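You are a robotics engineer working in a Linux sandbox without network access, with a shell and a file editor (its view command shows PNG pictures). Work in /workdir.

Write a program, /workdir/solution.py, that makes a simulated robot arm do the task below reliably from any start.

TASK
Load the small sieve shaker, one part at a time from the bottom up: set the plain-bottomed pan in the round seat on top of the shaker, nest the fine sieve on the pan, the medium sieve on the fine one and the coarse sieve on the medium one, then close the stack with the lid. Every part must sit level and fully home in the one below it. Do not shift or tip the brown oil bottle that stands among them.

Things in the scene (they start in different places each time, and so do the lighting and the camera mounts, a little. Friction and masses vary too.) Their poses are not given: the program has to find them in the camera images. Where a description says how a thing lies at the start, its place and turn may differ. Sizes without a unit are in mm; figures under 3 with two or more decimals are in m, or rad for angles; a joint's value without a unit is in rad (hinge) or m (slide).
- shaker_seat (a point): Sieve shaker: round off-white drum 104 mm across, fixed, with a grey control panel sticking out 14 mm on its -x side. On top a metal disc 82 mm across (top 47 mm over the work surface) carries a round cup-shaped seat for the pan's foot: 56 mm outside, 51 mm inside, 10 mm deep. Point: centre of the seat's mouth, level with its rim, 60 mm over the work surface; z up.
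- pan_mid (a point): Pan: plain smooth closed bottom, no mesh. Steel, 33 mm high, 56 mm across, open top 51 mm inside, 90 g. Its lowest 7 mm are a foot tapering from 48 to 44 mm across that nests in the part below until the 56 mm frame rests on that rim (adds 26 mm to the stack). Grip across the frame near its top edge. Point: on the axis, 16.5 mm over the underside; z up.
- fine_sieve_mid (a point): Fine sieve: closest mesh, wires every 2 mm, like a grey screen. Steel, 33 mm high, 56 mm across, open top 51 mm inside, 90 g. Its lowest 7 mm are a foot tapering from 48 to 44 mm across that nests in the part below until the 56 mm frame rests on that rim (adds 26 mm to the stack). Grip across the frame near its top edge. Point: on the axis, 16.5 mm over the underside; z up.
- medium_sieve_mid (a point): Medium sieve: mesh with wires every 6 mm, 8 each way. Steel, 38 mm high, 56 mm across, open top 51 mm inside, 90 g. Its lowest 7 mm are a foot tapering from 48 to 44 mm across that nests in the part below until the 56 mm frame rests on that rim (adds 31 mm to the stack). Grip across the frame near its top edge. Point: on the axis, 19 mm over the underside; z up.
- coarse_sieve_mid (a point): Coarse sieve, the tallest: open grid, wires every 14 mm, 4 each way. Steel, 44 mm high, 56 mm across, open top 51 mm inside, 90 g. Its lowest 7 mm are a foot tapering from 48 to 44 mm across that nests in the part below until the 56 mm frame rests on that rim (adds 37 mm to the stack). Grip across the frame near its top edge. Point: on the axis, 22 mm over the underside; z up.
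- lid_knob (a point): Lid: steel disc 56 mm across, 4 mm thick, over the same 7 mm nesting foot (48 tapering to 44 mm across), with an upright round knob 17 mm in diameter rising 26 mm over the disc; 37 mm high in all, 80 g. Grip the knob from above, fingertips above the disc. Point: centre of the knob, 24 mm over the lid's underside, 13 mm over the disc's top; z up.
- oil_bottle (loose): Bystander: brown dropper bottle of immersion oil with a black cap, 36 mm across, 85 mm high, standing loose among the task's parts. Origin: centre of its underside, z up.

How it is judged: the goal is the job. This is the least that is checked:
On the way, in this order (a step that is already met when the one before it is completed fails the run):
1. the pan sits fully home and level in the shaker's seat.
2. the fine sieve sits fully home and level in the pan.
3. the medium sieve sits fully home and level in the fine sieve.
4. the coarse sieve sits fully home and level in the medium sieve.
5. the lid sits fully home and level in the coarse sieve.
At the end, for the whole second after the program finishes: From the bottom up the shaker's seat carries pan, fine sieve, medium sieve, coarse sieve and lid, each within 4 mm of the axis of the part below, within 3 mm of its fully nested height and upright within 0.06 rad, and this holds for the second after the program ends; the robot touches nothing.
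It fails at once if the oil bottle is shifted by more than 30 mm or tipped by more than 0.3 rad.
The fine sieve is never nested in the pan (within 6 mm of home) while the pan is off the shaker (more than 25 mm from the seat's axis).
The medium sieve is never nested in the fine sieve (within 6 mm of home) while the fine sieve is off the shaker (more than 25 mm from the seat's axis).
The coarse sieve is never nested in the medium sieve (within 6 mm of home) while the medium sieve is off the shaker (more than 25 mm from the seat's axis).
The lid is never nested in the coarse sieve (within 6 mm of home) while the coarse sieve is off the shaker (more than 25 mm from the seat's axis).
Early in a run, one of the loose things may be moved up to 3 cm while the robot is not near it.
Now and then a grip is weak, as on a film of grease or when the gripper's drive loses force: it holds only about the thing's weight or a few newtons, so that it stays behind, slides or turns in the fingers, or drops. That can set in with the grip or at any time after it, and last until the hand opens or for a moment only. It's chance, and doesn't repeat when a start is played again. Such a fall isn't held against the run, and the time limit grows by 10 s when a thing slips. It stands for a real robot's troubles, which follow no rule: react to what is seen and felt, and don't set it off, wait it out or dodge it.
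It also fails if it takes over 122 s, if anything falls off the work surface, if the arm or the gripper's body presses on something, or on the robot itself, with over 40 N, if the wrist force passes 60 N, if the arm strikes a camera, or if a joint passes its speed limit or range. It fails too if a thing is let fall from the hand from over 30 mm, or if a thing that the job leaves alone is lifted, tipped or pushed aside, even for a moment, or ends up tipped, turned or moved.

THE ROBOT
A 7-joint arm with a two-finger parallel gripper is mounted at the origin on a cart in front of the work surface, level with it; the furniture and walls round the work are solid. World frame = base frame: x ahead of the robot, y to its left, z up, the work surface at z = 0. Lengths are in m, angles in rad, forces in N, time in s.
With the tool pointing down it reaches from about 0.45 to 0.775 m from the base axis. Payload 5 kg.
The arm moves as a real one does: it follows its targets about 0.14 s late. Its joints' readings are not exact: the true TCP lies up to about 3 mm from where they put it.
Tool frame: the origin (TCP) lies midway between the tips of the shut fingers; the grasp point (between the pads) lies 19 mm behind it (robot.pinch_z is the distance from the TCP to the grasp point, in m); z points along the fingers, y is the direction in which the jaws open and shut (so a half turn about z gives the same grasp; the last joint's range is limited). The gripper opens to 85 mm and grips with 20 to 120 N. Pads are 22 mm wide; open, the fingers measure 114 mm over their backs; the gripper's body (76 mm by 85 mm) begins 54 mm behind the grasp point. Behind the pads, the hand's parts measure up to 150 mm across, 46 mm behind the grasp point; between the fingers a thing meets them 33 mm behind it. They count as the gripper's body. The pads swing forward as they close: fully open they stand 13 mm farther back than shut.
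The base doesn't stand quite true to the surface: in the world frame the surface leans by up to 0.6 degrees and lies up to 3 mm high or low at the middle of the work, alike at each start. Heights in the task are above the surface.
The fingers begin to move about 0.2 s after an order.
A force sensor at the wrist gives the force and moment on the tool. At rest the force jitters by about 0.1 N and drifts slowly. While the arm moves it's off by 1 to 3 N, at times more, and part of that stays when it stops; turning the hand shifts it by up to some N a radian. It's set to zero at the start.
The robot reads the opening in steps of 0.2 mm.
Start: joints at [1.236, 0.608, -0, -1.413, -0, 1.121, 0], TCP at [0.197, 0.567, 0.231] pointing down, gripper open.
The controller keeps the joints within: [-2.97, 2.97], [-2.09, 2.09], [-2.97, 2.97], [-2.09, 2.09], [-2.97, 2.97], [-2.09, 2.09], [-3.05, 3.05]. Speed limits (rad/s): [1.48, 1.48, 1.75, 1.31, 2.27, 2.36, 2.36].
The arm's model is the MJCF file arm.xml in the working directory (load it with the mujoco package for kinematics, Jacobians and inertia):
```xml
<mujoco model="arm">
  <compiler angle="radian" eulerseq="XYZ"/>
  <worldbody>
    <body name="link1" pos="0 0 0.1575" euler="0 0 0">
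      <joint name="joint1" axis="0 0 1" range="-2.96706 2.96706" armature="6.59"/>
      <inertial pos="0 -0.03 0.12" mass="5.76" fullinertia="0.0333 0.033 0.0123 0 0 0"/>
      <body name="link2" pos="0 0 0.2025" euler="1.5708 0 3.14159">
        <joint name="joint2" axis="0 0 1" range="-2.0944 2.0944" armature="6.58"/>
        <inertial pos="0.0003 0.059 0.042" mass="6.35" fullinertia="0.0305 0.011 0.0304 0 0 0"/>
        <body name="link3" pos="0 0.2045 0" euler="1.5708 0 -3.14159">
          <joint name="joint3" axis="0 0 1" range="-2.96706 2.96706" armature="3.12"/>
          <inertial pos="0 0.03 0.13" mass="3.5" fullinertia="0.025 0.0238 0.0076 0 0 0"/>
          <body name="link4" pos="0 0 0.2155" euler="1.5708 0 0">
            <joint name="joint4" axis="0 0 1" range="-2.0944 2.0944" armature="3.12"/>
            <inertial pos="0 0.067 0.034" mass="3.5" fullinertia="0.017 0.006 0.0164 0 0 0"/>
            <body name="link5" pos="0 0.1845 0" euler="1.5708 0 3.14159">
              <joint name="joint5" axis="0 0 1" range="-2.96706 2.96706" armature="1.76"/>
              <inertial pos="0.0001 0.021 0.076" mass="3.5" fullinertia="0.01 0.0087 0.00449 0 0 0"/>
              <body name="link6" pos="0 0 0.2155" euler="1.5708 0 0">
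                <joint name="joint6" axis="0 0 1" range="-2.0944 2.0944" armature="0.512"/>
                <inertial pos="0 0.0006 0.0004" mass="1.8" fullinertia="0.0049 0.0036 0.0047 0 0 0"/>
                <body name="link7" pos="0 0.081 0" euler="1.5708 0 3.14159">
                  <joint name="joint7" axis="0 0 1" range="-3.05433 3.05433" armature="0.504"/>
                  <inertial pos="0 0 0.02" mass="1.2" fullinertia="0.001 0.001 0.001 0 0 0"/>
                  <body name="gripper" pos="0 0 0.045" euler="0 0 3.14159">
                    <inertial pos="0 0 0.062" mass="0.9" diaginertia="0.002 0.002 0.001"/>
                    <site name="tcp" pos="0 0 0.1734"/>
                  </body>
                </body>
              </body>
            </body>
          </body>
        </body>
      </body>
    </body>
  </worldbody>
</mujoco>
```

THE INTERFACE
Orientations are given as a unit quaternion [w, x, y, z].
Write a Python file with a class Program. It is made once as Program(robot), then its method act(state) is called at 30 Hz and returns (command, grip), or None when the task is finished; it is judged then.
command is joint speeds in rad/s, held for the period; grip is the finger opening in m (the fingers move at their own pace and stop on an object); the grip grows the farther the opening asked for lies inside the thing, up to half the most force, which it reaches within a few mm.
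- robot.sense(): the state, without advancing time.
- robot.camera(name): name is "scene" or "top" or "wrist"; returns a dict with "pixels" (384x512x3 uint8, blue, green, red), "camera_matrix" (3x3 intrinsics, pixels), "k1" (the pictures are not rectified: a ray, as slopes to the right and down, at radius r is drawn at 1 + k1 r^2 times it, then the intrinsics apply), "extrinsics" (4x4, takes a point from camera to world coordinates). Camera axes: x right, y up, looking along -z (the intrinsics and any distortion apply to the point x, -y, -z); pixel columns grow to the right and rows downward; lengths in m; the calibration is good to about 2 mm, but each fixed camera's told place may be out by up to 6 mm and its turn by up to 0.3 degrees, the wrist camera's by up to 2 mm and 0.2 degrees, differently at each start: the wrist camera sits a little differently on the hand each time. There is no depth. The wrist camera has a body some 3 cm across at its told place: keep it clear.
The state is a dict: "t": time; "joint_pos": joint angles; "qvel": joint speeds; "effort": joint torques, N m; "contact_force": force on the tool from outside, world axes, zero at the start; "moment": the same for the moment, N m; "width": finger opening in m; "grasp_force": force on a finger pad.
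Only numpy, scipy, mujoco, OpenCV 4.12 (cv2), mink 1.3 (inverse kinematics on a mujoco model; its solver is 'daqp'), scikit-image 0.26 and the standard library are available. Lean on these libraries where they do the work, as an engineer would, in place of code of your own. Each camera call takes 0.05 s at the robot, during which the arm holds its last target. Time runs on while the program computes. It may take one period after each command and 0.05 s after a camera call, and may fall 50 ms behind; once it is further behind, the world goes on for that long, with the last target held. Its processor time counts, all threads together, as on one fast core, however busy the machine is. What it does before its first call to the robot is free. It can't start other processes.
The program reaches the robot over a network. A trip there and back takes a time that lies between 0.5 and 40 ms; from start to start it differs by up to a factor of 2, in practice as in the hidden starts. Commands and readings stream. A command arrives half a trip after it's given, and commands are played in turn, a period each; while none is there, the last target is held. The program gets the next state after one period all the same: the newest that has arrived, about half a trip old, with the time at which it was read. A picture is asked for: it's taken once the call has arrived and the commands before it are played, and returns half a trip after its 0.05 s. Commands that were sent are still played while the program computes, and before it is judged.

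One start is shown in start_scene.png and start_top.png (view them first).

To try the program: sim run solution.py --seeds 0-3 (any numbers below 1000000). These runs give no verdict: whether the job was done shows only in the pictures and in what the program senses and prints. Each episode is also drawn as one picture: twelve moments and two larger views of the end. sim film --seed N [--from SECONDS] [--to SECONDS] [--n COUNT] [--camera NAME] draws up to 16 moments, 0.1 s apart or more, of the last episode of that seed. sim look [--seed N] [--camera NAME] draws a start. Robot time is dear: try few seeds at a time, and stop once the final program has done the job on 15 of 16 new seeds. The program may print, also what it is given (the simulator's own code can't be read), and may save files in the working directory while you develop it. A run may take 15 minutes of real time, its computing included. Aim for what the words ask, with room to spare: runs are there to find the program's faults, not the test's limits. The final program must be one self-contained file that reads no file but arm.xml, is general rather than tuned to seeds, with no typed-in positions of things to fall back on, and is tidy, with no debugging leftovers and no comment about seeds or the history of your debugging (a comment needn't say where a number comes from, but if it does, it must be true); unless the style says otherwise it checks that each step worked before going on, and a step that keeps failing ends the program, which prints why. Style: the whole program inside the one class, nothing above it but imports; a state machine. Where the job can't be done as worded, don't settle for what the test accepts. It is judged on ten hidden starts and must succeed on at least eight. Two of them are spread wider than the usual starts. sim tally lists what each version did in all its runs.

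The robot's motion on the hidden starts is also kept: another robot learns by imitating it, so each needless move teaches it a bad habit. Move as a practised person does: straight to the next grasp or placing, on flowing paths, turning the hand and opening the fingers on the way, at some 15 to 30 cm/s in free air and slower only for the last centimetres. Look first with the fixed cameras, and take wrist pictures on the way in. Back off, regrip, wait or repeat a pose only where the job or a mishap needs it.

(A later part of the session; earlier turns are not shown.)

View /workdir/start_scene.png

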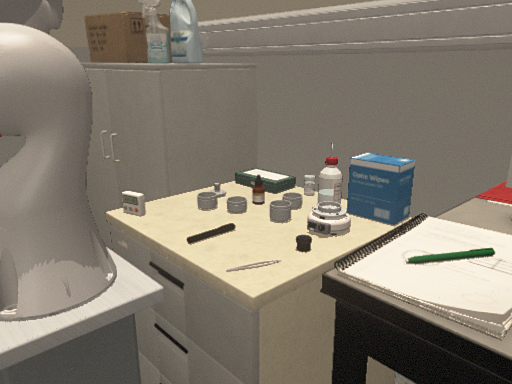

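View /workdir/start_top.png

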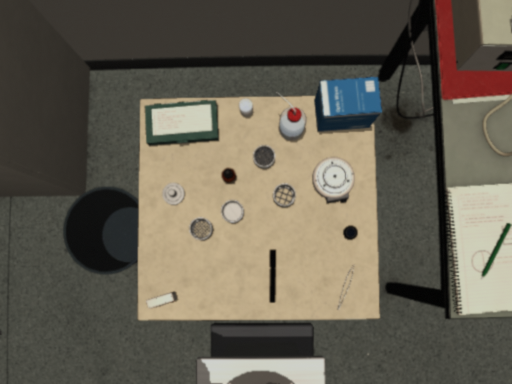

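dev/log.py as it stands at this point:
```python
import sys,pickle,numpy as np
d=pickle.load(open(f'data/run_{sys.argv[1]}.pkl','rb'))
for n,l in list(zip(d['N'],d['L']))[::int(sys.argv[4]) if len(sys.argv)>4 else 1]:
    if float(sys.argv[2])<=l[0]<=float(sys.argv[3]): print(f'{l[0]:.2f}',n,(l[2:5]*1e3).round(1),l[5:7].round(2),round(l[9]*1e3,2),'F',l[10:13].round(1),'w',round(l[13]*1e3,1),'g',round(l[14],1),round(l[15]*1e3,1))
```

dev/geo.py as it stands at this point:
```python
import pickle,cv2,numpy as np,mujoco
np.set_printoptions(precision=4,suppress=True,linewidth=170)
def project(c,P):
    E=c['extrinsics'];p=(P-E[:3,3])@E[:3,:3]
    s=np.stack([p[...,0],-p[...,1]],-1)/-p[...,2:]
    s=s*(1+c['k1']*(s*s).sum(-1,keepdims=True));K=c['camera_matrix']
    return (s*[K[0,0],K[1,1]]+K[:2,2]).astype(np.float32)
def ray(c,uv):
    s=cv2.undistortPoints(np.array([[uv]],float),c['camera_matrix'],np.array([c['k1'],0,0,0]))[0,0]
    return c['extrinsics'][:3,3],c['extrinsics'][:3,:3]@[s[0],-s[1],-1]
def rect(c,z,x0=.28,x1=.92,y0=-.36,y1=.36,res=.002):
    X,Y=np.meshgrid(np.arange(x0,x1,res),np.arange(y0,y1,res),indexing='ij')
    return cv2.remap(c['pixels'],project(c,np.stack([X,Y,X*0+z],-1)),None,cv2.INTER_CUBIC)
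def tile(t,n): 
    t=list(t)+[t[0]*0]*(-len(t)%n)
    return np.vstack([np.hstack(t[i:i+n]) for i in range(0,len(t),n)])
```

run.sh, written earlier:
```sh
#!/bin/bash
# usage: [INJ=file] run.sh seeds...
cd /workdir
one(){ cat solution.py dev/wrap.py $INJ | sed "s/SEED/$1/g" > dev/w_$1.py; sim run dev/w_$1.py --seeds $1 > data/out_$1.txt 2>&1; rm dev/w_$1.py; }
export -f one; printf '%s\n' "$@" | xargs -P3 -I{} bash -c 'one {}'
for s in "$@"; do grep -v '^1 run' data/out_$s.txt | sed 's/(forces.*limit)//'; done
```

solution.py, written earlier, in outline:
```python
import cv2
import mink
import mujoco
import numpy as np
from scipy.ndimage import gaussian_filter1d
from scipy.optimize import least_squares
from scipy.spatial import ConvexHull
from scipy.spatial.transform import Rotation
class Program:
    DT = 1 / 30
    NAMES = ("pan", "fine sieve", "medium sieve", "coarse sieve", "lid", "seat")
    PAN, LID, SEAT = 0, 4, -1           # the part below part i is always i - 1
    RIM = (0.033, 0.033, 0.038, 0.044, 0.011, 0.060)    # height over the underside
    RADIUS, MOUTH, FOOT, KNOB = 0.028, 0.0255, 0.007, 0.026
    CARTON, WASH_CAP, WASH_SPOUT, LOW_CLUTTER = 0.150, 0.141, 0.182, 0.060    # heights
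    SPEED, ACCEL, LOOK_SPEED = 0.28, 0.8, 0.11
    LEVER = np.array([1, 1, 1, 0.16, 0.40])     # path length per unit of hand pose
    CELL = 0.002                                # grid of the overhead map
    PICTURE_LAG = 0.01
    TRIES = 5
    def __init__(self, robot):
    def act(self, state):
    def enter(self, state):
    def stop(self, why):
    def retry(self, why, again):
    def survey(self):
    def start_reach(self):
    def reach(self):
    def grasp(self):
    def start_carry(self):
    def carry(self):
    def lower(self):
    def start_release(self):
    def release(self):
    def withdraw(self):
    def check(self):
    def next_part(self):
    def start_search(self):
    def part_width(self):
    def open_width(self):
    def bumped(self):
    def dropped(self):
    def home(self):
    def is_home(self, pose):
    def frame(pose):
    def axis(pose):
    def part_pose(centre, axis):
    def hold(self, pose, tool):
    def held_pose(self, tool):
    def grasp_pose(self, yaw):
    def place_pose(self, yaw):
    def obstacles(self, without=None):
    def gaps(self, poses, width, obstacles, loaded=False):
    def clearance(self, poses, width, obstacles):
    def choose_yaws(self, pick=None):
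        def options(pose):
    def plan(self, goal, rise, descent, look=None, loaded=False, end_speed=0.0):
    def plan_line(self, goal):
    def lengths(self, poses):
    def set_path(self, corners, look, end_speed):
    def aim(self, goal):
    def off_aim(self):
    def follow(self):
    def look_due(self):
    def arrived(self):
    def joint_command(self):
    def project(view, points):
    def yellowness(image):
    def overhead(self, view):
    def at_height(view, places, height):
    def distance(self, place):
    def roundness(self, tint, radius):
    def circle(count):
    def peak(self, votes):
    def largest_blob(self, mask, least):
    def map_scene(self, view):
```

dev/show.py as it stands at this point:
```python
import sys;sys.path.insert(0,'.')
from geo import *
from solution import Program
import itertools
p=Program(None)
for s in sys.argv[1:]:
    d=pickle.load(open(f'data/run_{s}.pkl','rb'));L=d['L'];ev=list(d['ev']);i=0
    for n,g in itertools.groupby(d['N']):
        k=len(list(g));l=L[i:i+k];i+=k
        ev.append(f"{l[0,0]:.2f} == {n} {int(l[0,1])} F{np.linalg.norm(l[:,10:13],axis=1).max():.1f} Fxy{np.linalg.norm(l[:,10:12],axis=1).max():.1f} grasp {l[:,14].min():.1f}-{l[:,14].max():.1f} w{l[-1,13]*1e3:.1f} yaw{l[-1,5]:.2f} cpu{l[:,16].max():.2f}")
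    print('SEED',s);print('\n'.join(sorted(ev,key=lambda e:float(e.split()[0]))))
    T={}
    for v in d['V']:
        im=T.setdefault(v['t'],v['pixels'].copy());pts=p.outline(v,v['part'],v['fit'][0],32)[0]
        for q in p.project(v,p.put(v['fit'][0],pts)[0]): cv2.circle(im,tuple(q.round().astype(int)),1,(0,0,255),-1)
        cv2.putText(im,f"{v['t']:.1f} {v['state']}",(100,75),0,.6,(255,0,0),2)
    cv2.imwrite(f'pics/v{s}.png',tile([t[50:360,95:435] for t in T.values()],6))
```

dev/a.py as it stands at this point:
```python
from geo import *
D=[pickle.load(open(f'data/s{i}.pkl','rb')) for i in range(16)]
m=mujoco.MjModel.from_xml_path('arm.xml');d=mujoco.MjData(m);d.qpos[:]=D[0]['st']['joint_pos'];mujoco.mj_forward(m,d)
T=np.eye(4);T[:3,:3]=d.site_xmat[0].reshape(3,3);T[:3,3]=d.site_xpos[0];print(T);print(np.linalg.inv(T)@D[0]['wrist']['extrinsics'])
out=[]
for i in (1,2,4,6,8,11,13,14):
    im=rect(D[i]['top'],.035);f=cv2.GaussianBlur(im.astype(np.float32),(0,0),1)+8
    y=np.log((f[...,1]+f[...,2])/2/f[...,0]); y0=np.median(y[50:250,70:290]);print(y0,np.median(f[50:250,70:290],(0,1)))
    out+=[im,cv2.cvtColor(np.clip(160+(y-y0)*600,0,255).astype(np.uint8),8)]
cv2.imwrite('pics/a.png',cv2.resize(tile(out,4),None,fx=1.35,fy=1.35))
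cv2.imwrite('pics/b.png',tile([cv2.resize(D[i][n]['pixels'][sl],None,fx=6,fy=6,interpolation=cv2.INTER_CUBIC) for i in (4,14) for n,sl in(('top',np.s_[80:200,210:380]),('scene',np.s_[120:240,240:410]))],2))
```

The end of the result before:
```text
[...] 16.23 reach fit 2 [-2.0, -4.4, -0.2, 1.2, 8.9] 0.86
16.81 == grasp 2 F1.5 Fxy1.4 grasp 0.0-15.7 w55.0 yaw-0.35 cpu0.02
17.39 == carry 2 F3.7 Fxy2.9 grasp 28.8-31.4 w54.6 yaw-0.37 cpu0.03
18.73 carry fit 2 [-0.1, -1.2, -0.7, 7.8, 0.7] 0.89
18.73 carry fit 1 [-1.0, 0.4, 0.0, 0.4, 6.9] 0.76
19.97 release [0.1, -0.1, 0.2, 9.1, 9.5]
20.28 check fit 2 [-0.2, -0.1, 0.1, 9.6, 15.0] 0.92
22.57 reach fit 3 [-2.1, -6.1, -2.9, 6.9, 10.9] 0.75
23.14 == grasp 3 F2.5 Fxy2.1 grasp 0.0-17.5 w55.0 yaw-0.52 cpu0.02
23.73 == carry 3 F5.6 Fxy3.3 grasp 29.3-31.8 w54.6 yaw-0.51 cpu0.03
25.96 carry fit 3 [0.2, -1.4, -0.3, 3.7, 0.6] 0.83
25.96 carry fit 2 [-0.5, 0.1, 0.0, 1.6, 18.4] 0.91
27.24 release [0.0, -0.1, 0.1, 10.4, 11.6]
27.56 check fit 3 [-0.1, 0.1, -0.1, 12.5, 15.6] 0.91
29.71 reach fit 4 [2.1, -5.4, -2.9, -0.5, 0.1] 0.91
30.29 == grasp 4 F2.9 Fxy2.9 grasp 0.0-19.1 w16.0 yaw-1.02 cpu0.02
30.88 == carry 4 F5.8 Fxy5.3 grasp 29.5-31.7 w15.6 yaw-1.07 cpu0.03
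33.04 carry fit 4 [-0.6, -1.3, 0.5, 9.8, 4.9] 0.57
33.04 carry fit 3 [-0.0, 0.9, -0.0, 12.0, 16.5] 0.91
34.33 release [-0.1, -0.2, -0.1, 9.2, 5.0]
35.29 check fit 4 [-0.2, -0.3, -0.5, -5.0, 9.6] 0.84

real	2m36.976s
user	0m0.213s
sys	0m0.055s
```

```bash
cd /workdir; python dev/log.py 2 16.8 20.4 5; python dev/log.py 14 4.5 8.3 5; python dev/log.py 11 8.0 8.6; python dev/show.py 2 4 5 8 11 14 | grep -E "== (lower|release)" | awk '{printf "%s %s %s %s | ", $3,$4,$5,$6} NR%10==0{print ""}'
cat > dev/e.py <<'E'
import sys;sys.path.insert(0,'.')
from geo import *
from solution import Program
p=Program(None);T=[]
for s in (0,2,4,5,8,11,14):
    for v in pickle.load(open(f'data/run_{s}.pkl','rb'))['V']:
        if v['part']==-1 or (s==11 and v['fit'][1]<.6):
            pts=p.outline(v,v['part'],v['fit'][0],48)[0];uv=p.project(v,p.put(v['fit'][0],pts)[0])
            m=uv.mean(0).astype(int)-80;im=cv2.resize(v['pixels'][m[1]:m[1]+160,m[0]:m[0]+160],None,fx=3,fy=3,interpolation=2)
            for q in uv: cv2.circle(im,tuple(((q-m)*3+1).round().astype(int)),1,(0,0,255),-1)
            T.append(cv2.putText(im,f"{s} {v['fit'][1]:.2f}",(5,25),0,.8,(255,0,0),2))
cv2.imwrite('pics/a.png',tile(T,4))
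E
python dev/e.py
```

View /workdir/pics/a.png

```text
16.80 grasp [494.3 128.9  16.6] [2.21 0.  ] 14.88 F [-0.1  0.5 -0.3] w 56.1 g 0.1 54.0
16.97 carry [494.3 128.9  22.3] [2.21 0.  ] 16.24 F [ 0.2  0.4 -1. ] w 54.6 g 33.3 54.0
17.13 carry [494.8 127.6  48.9] [2.21 0.  ] 20.76 F [-0.6  0.8 -3.2] w 54.6 g 33.3 54.0
17.30 carry [501.1 112.2  87.9] [2.21 0.  ] 42.35 F [-0.2  1.6 -1.5] w 55.2 g 14.3 54.0
17.47 carry [512.6  84.1 123.3] [2.2 0. ] 78.39 F [-1.   1.4 -3.7] w 55.2 g 14.2 54.0
17.63 carry [526.6  49.8 150.2] [2.19 0.  ] 114.45 F [-0.3 -0.2  1.3] w 55.2 g 14.2 54.0
17.80 carry [543.6   8.3 162.7] [2.18 0.  ] 143.54 F [-0.6  0.1  0.6] w 55.2 g 14.2 54.0
17.97 carry [561.  -34.1 171.4] [2.16 0.  ] 159.45 F [-1.6  0.8 -1.2] w 55.2 g 14.2 54.0
18.13 carry [578.4 -76.9 177.7] [2.15 0.  ] 169.14 F [ 0.3  1.7 -0.7] w 55.2 g 14.2 54.0
18.30 carry [ 593.6 -113.8  180.5] [2.14 0.  ] 176.1 F [0.5 0.9 0.5] w 55.2 g 14.2 54.0
18.47 carry [ 603.6 -138.3  175.1] [2.14 0.  ] 179.71 F [2.  1.1 0.2] w 55.2 g 14.2 54.0
18.63 carry [ 607.6 -148.1  157.1] [2.13 0.  ] 176.38 F [ 0.5 -0.1 -0.2] w 55.2 g 14.2 54.0
18.89 carry [ 607.5 -150.   138.9] [2.13 0.  ] 155.51 F [ 0.4  0.5 -1.4] w 55.2 g 14.2 54.0
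19.06 carry [ 607.1 -150.5  129.1] [2.13 0.  ] 142.89 F [-0.6  0.3 -1.4] w 55.2 g 14.2 54.0
19.23 lower [ 607.1 -150.5  124.9] [2.13 0.  ] 131.41 F [ 0.1  0.1 -1. ] w 55.2 g 14.2 54.0
19.39 lower [ 607.1 -150.5  122. ] [2.13 0.  ] 126.03 F [ 0.1  0.8 -1.7] w 55.2 g 14.2 54.0
19.56 lower [ 607.1 -150.5  120.4] [2.13 0.  ] 122.63 F [ 0.3  0.5 -1.5] w 55.2 g 14.2 54.0
19.73 lower [ 607.1 -150.5  119. ] [2.13 0.  ] 120.72 F [-0.1  0.2 -0.8] w 55.2 g 14.2 54.0
19.89 lower [ 607.1 -150.5  117.7] [2.13 0.  ] 119.33 F [-0.5  0.7 -1.2] w 55.2 g 14.2 54.0
20.06 lower [ 607.1 -150.5  118.2] [2.13 0.  ] 118.02 F [-0.2  0.7  1.6] w 55.2 g 13.9 80.0
20.32 release [ 607.1 -150.5  118.2] [2.13 0.  ] 118.02 F [0.  0.4 0.3] w 57.6 g 0.0 80.0
4.64 carry [ 521.7 -137.2   19.9] [0.45 0.  ] 10.64 F [-0.1  0.4 -1.6] w 54.6 g 30.7 54.0
4.81 carry [ 522.3 -134.7   50.8] [0.46 0.  ] 18.27 F [-0.4  1.5 -3.3] w 54.6 g 30.4 54.0
4.97 carry [ 526.9 -115.8   92. ] [0.46 0.  ] 44.99 F [-1.1 -1.6 -3.8] w 55.0 g 14.3 54.0
5.14 carry [534.9 -83.  122.9] [0.46 0.  ] 84.03 F [ 1.1 -1.1 -0.6] w 55.0 g 14.3 54.0
5.31 carry [544.9 -42.3 143.3] [0.46 0.  ] 116.66 F [-0.9 -1.2 -1.1] w 55.0 g 14.3 54.0
5.47 carry [555.   -0.7 161.9] [0.47 0.  ] 139.1 F [-1.9 -1.4 -1.6] w 55.0 g 14.3 54.0
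5.64 carry [565.3  41.4 179.1] [0.47 0.  ] 158.12 F [ 0.6 -0.3 -2. ] w 55.0 g 14.3 54.0
5.81 carry [575.   80.9 187.6] [0.47 0.  ] 175.51 F [-0.8  0.  -0.4] w 55.0 g 14.3 54.0
5.97 carry [585.3 123.  175.4] [0.47 0.  ] 185.63 F [-1.3 -0.  -0. ] w 55.0 g 14.3 54.0
6.14 carry [595.3 164.2 155.9] [0.48 0.  ] 177.71 F [-0.5 -0.1 -1.9] w 55.0 g 14.3 54.0
6.31 carry [603.6 198.1 135.3] [0.48 0.  ] 159.73 F [-1.7  1.2 -1.9] w 55.0 g 14.3 54.0
6.47 carry [607.3 213.3 112. ] [0.48 0.  ] 139.34 F [ 0.6  2.6 -0.1] w 55.0 g 14.3 54.0
6.72 carry [609.1 213.3 100. ] [0.48 0.  ] 107.02 F [-0.4  1.4 -3.3] w 55.0 g 14.3 54.0
6.89 carry [611.8 209.7  88.9] [0.48 0.  ] 100.32 F [-0.5  0.3 -1.4] w 55.0 g 14.3 54.0
7.06 carry [612.6 208.6  78.1] [0.48 0.  ] 91.09 F [-0.1 -0.1 -1.1] w 55.0 g 14.3 54.0
7.22 lower [612.7 208.4  73.4] [0.48 0.  ] 80.21 F [ 0.1  0.2 -1.6] w 55.0 g 14.3 54.0
7.39 lower [612.7 208.4  70.2] [0.48 0.  ] 74.44 F [ 0.1  0.1 -1.2] w 55.0 g 14.6 54.0
7.56 lower [612.7 208.4  68.4] [0.48 0.  ] 70.78 F [-0.3  0.2 -1.4] w 55.0 g 14.6 54.0
7.72 lower [612.7 208.4  67.1] [0.48 0.  ] 68.71 F [ 0.1  0.4 -1.6] w 55.0 g 14.6 54.0
7.89 lower [612.7 208.4  65.7] [0.48 0.  ] 67.29 F [-0.2  0.2 -0.9] w 55.0 g 14.6 54.0
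8.06 lower [612.7 208.4  66.2] [0.48 0.  ] 66.03 F [ 0.  -0.   1.7] w 55.0 g 15.0 80.0
8.00 lower [443.1 -45.2  61.4] [2.13 0.  ] 65.35 F [ 0.6  0.4 -0.4] w 54.6 g 32.9 54.0
8.03 lower [443.1 -45.2  61. ] [2.13 0.  ] 64.53 F [ 0.1 -0.3 -1.1] w 54.6 g 32.9 54.0
8.07 lower [443.1 -45.2  60.7] [2.13 0.  ] 63.79 F [ 0.3 -0.3 -0.7] w 54.6 g 32.9 54.0
8.10 lower [443.1 -45.2  60.4] [2.13 0.  ] 63.13 F [ 0.5  0.2 -0.8] w 54.6 g 32.9 54.0
8.13 lower [443.1 -45.2  60.1] [2.13 0.  ] 62.54 F [ 1.2 -0.  -1.1] w 54.6 g 32.9 54.0
8.17 lower [443.1 -45.2  59.8] [2.13 0.  ] 62.01 F [ 1.1 -0.  -0.7] w 54.6 g 32.9 54.0
8.20 lower [443.1 -45.2  59.6] [2.13 0.  ] 61.55 F [ 1.   0.1 -0.8] w 54.6 g 32.9 54.0
8.23 lower [443.1 -45.2  59.3] [2.13 0.  ] 61.14 F [ 0.7 -0.2 -0.5] w 54.6 g 32.9 54.0
8.27 lower [443.1 -45.2  61. ] [2.13 0.  ] 60.8 F [-2.4  0.1 17.7] w 54.6 g 34.5 80.0
8.30 release [443.1 -45.2  61. ] [2.13 0.  ] 60.65 F [-6.5  0.5 35.8] w 54.6 g 36.1 80.0
8.42 release [443.1 -45.2  61. ] [2.13 0.  ] 60.78 F [-3.4  0.2 19.8] w 54.6 g 34.7 80.0
8.45 release [443.1 -45.2  61. ] [2.13 0.  ] 60.87 F [-1.5  0.   9.8] w 54.6 g 33.9 80.0
8.48 release [443.1 -45.2  61. ] [2.13 0.  ] 60.91 F [0.  0.1 4.6] w 54.6 g 33.4 80.0
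8.52 release [443.1 -45.2  61. ] [2.13 0.  ] 60.93 F [ 0.4 -0.2 -0.5] w 56.1 g 0.5 80.0
8.55 release [443.1 -45.2  61. ] [2.13 0.  ] 60.94 F [ 0.6 -0.1  0.3] w 60.3 g 0.0 80.0
8.58 check [443.1 -45.2  61. ] [2.13 0.  ] 60.95 F [0.6 0.1 0.1] w 65.3 g 0.0 80.0
lower 0 F7.6 Fxy1.7 | release 0 F13.5 Fxy2.2 | lower 1 F11.4 Fxy2.6 | release 1 F16.5 Fxy3.6 | lower 2 F2.1 Fxy0.9 | release 2 F1.6 Fxy0.8 | lower 3 F3.9 Fxy1.2 | release 3 F10.9 Fxy2.2 | lower 4 F6.0 Fxy1.7 | release 4 F17.1 Fxy2.2 | 
lower 0 F3.2 Fxy2.5 | release 0 F11.7 Fxy3.0 | lower 1 F10.4 Fxy2.8 | release 1 F16.0 Fxy3.8 | lower 2 F3.3 Fxy2.0 | release 2 F3.8 Fxy2.1 | lower 3 F3.4 Fxy2.7 | release 3 F9.7 Fxy2.8 | lower 4 F4.5 Fxy3.6 | release 4 F15.6 Fxy2.7 | 
lower 0 F5.9 Fxy1.0 | release 0 F19.7 Fxy4.7 | lower 1 F4.0 Fxy1.1 | release 1 F16.9 Fxy4.1 | lower 2 F11.8 Fxy1.9 | release 2 F19.2 Fxy3.7 | lower 3 F10.5 Fxy1.9 | release 3 F16.9 Fxy2.9 | lower 4 F6.1 Fxy1.2 | release 4 F20.2 Fxy2.0 | 
lower 0 F13.4 Fxy2.8 | release 0 F19.1 Fxy3.9 | lower 1 F10.1 Fxy4.3 | release 1 F15.5 Fxy5.1 | lower 2 F4.3 Fxy1.3 | release 2 F12.4 Fxy3.2 | lower 3 F6.6 Fxy1.5 | release 3 F11.9 Fxy2.8 | lower 4 F7.6 Fxy1.3 | release 4 F16.2 Fxy2.7 | 
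lower 0 F17.9 Fxy2.4 | release 0 F36.4 Fxy6.5 | lower 1 F6.0 Fxy2.0 | release 1 F22.5 Fxy3.5 | lower 2 F12.1 Fxy1.9 | release 2 F22.8 Fxy4.4 | lower 3 F3.6 Fxy1.6 | release 3 F14.4 Fxy2.6 | lower 4 F2.4 Fxy1.7 | release 4 F18.1 Fxy2.5 | 
lower 0 F2.0 Fxy0.9 | release 0 F1.7 Fxy0.6 | lower 1 F8.5 Fxy2.3 | release 1 F13.7 Fxy3.1 | lower 2 F4.1 Fxy1.0 | release 2 F3.6 Fxy0.6 | lower 3 F3.0 Fxy1.5 | release 3 F9.5 Fxy1.6 | lower 4 F4.9 Fxy1.3 | release 4 F13.6 Fxy1.3 |
```

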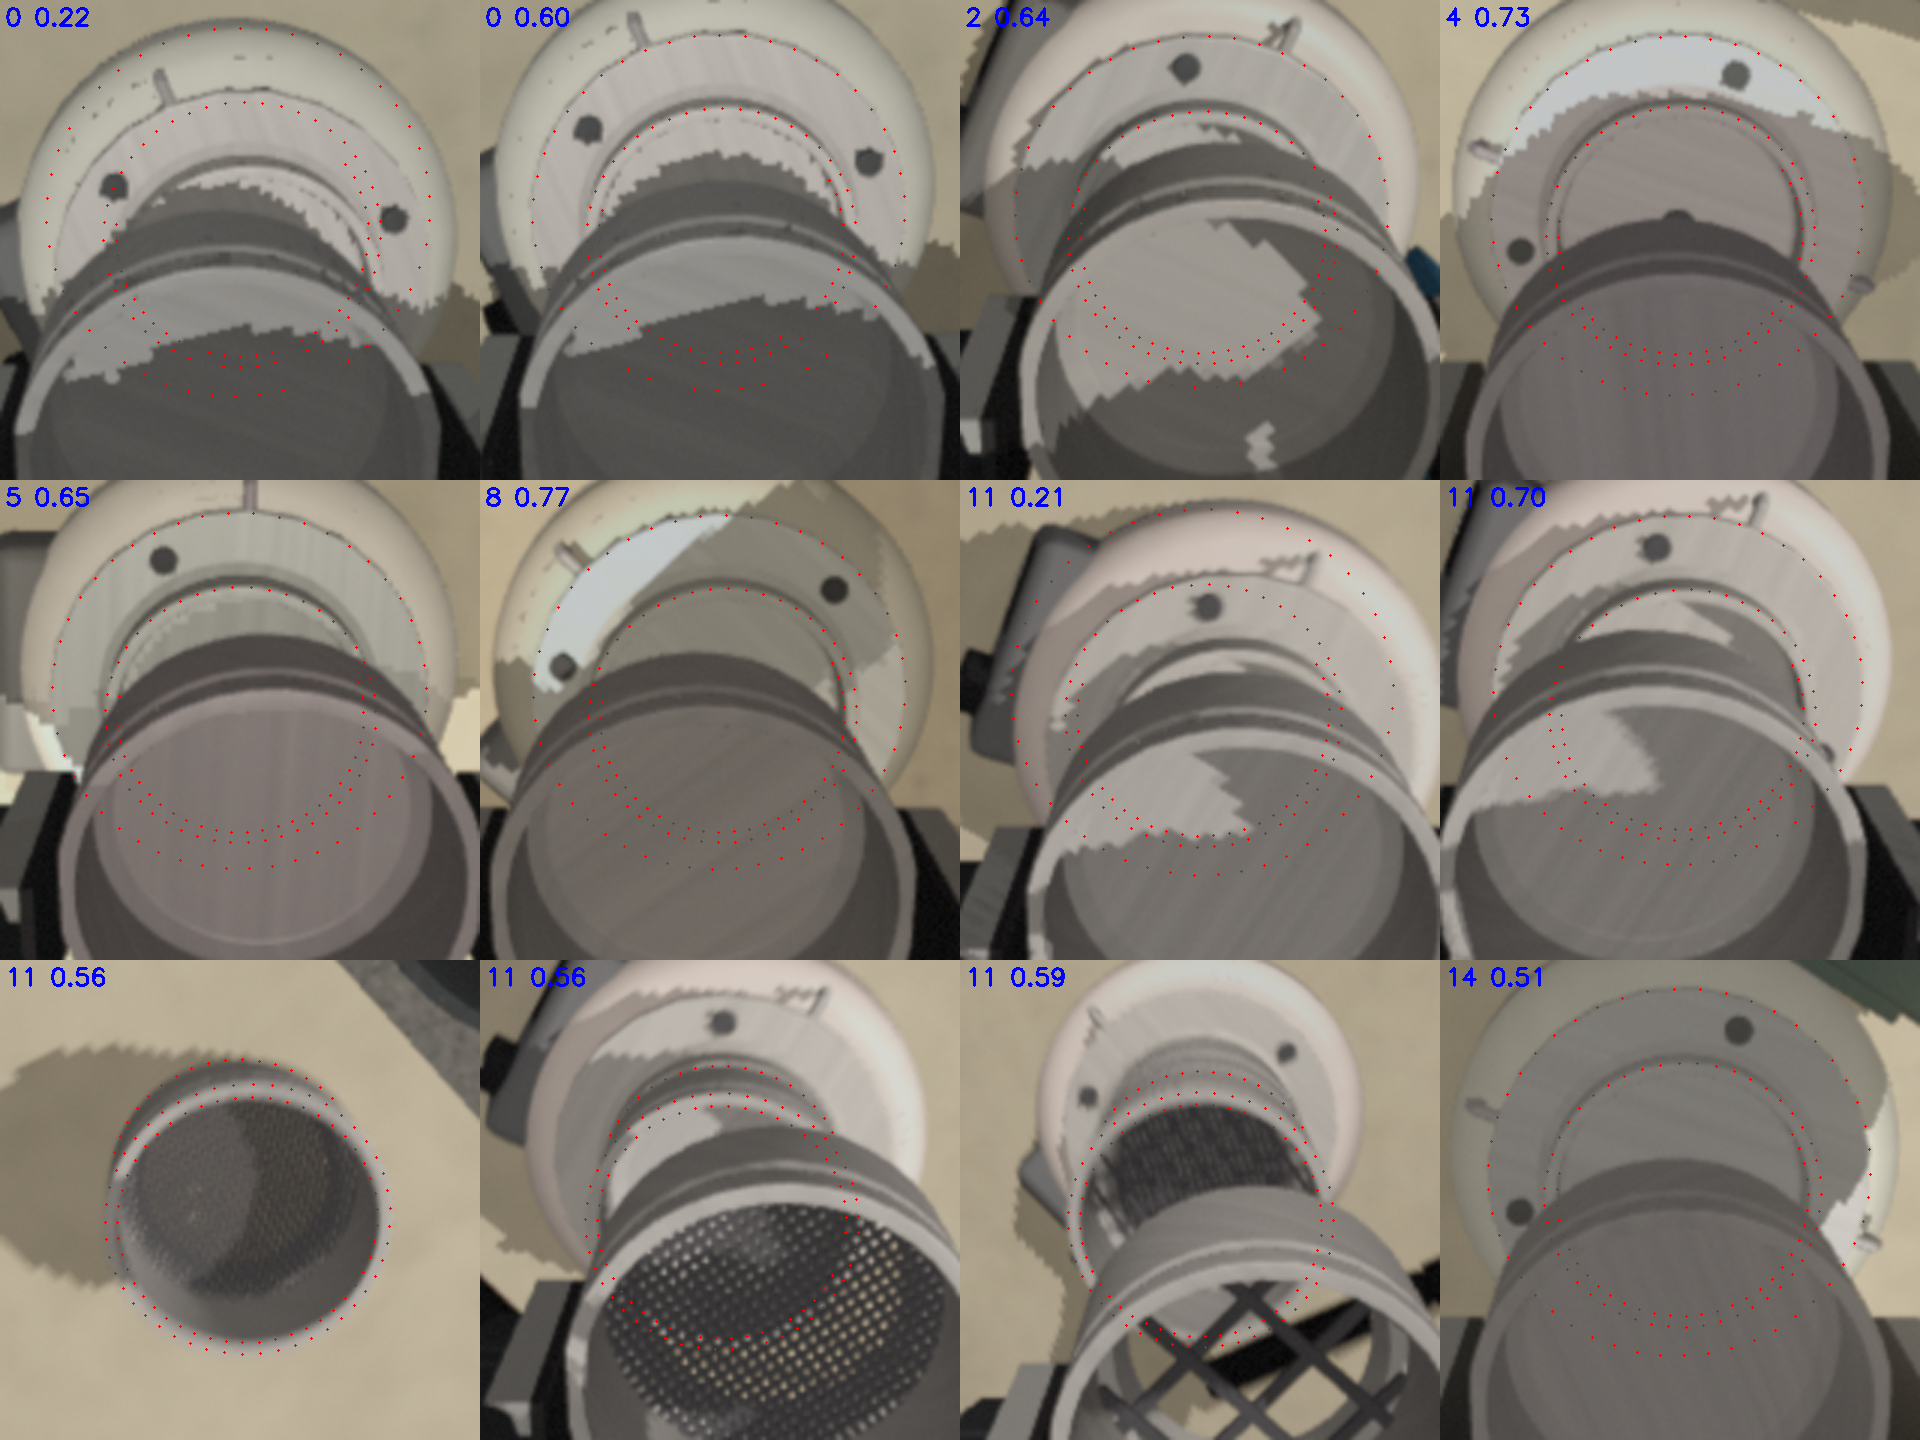

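```bash
cd /workdir; cat > dev/inj_drop.py <<'E'
    rng=np.random.default_rng(SEED);fr=None
    def inject(s,r):
        if s.state==s.carry:
            if s.fr is None: s.fr=s.rng.uniform(.3,.9)
            if s.left<s.fr*s.run[-1]: s.grip=s.part_width()+.0003;return r[0],s.grip
        return r
    def start_search(s):
        s.say('drop at',s.tool[:3,3].round(3));s.fr=None;s.grip=.08;s.enter(s.waiting)
    def waiting(s):
        s.pose=s.pose+s.velocity*s.DT*.75
        if s.ticks>10: 
            g=s.pose.copy();g[2]=.24;g[:2]+=(s.parts[s.part][:2]-g[:2])*.3;s.plan_line(g);s.enter(s.waiting2)
    def waiting2(s):
        s.follow()
        if s.ticks>45:
            s.locate(s.wrist_view(),s.part,s.parts[s.part],.002);s.overhead(s.robot.camera('top'))
            s.parts[s.part]=s.home();s.next_part()
E
INJ=dev/inj_drop.py dev/run.sh 20 21 22; python dev/show.py 20 21 22 | grep drop
```

```text
seed 20: ran (32.89 s)
  peaks : {'wrist_N': 3.68, 'joint_speed': 0.49}
  printed:
    5.6 s: the pan slipped out of the fingers
    10.9 s: the fine sieve slipped out of the fingers
    16.9 s: the medium sieve slipped out of the fingers
    23.2 s: the coarse sieve slipped out of the fingers
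    29.5 s: the lid slipped out of the fingers
    The shaker is loaded.
seed 20 drawn, picture: /workdir/pics/film_29_20.png
seed 21: ran (29.42 s)
  peaks : {'wrist_N': 3.69, 'joint_speed': 0.38}
  printed:
    4.4 s: the pan slipped out of the fingers
    10.4 s: the fine sieve slipped out of the fingers
    16.9 s: the medium sieve slipped out of the fingers
    22.9 s: the coarse sieve slipped out of the fingers
    25.9 s: the lid is not where it was
    The shaker is loaded.
seed 21 drawn, picture: /workdir/pics/film_30_21.png
seed 22: ran (33.43 s)
  peaks : {'wrist_N': 3.66, 'joint_speed': 0.71}
  printed:
    6.0 s: the pan slipped out of the fingers
    12.0 s: the fine sieve slipped out of the fingers
    18.6 s: the medium sieve slipped out of the fingers
    24.4 s: the coarse sieve slipped out of the fingers
    30.0 s: the lid slipped out of the fingers
    The shaker is loaded.
seed 22 drawn, picture: /workdir/pics/film_28_22.png
5.58 drop at [ 0.567 -0.09   0.145]
10.86 drop at [ 0.508 -0.161  0.139]
16.88 drop at [ 0.559 -0.174  0.18 ]
23.18 drop at [0.508 0.022 0.183]
29.49 drop at [ 0.626 -0.161  0.217]
4.42 drop at [0.453 0.166 0.121]
10.39 drop at [ 0.529 -0.208  0.125]
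16.91 drop at [0.568 0.123 0.158]
22.85 drop at [ 0.621 -0.113  0.216]
25.93 drop at [ 0.59  -0.045  0.093]
6.03 drop at [0.534 0.038 0.147]
12.01 drop at [0.535 0.197 0.148]
18.58 drop at [0.481 0.134 0.176]
24.43 drop at [0.645 0.03  0.153]
30.04 drop at [0.457 0.091 0.194]
```

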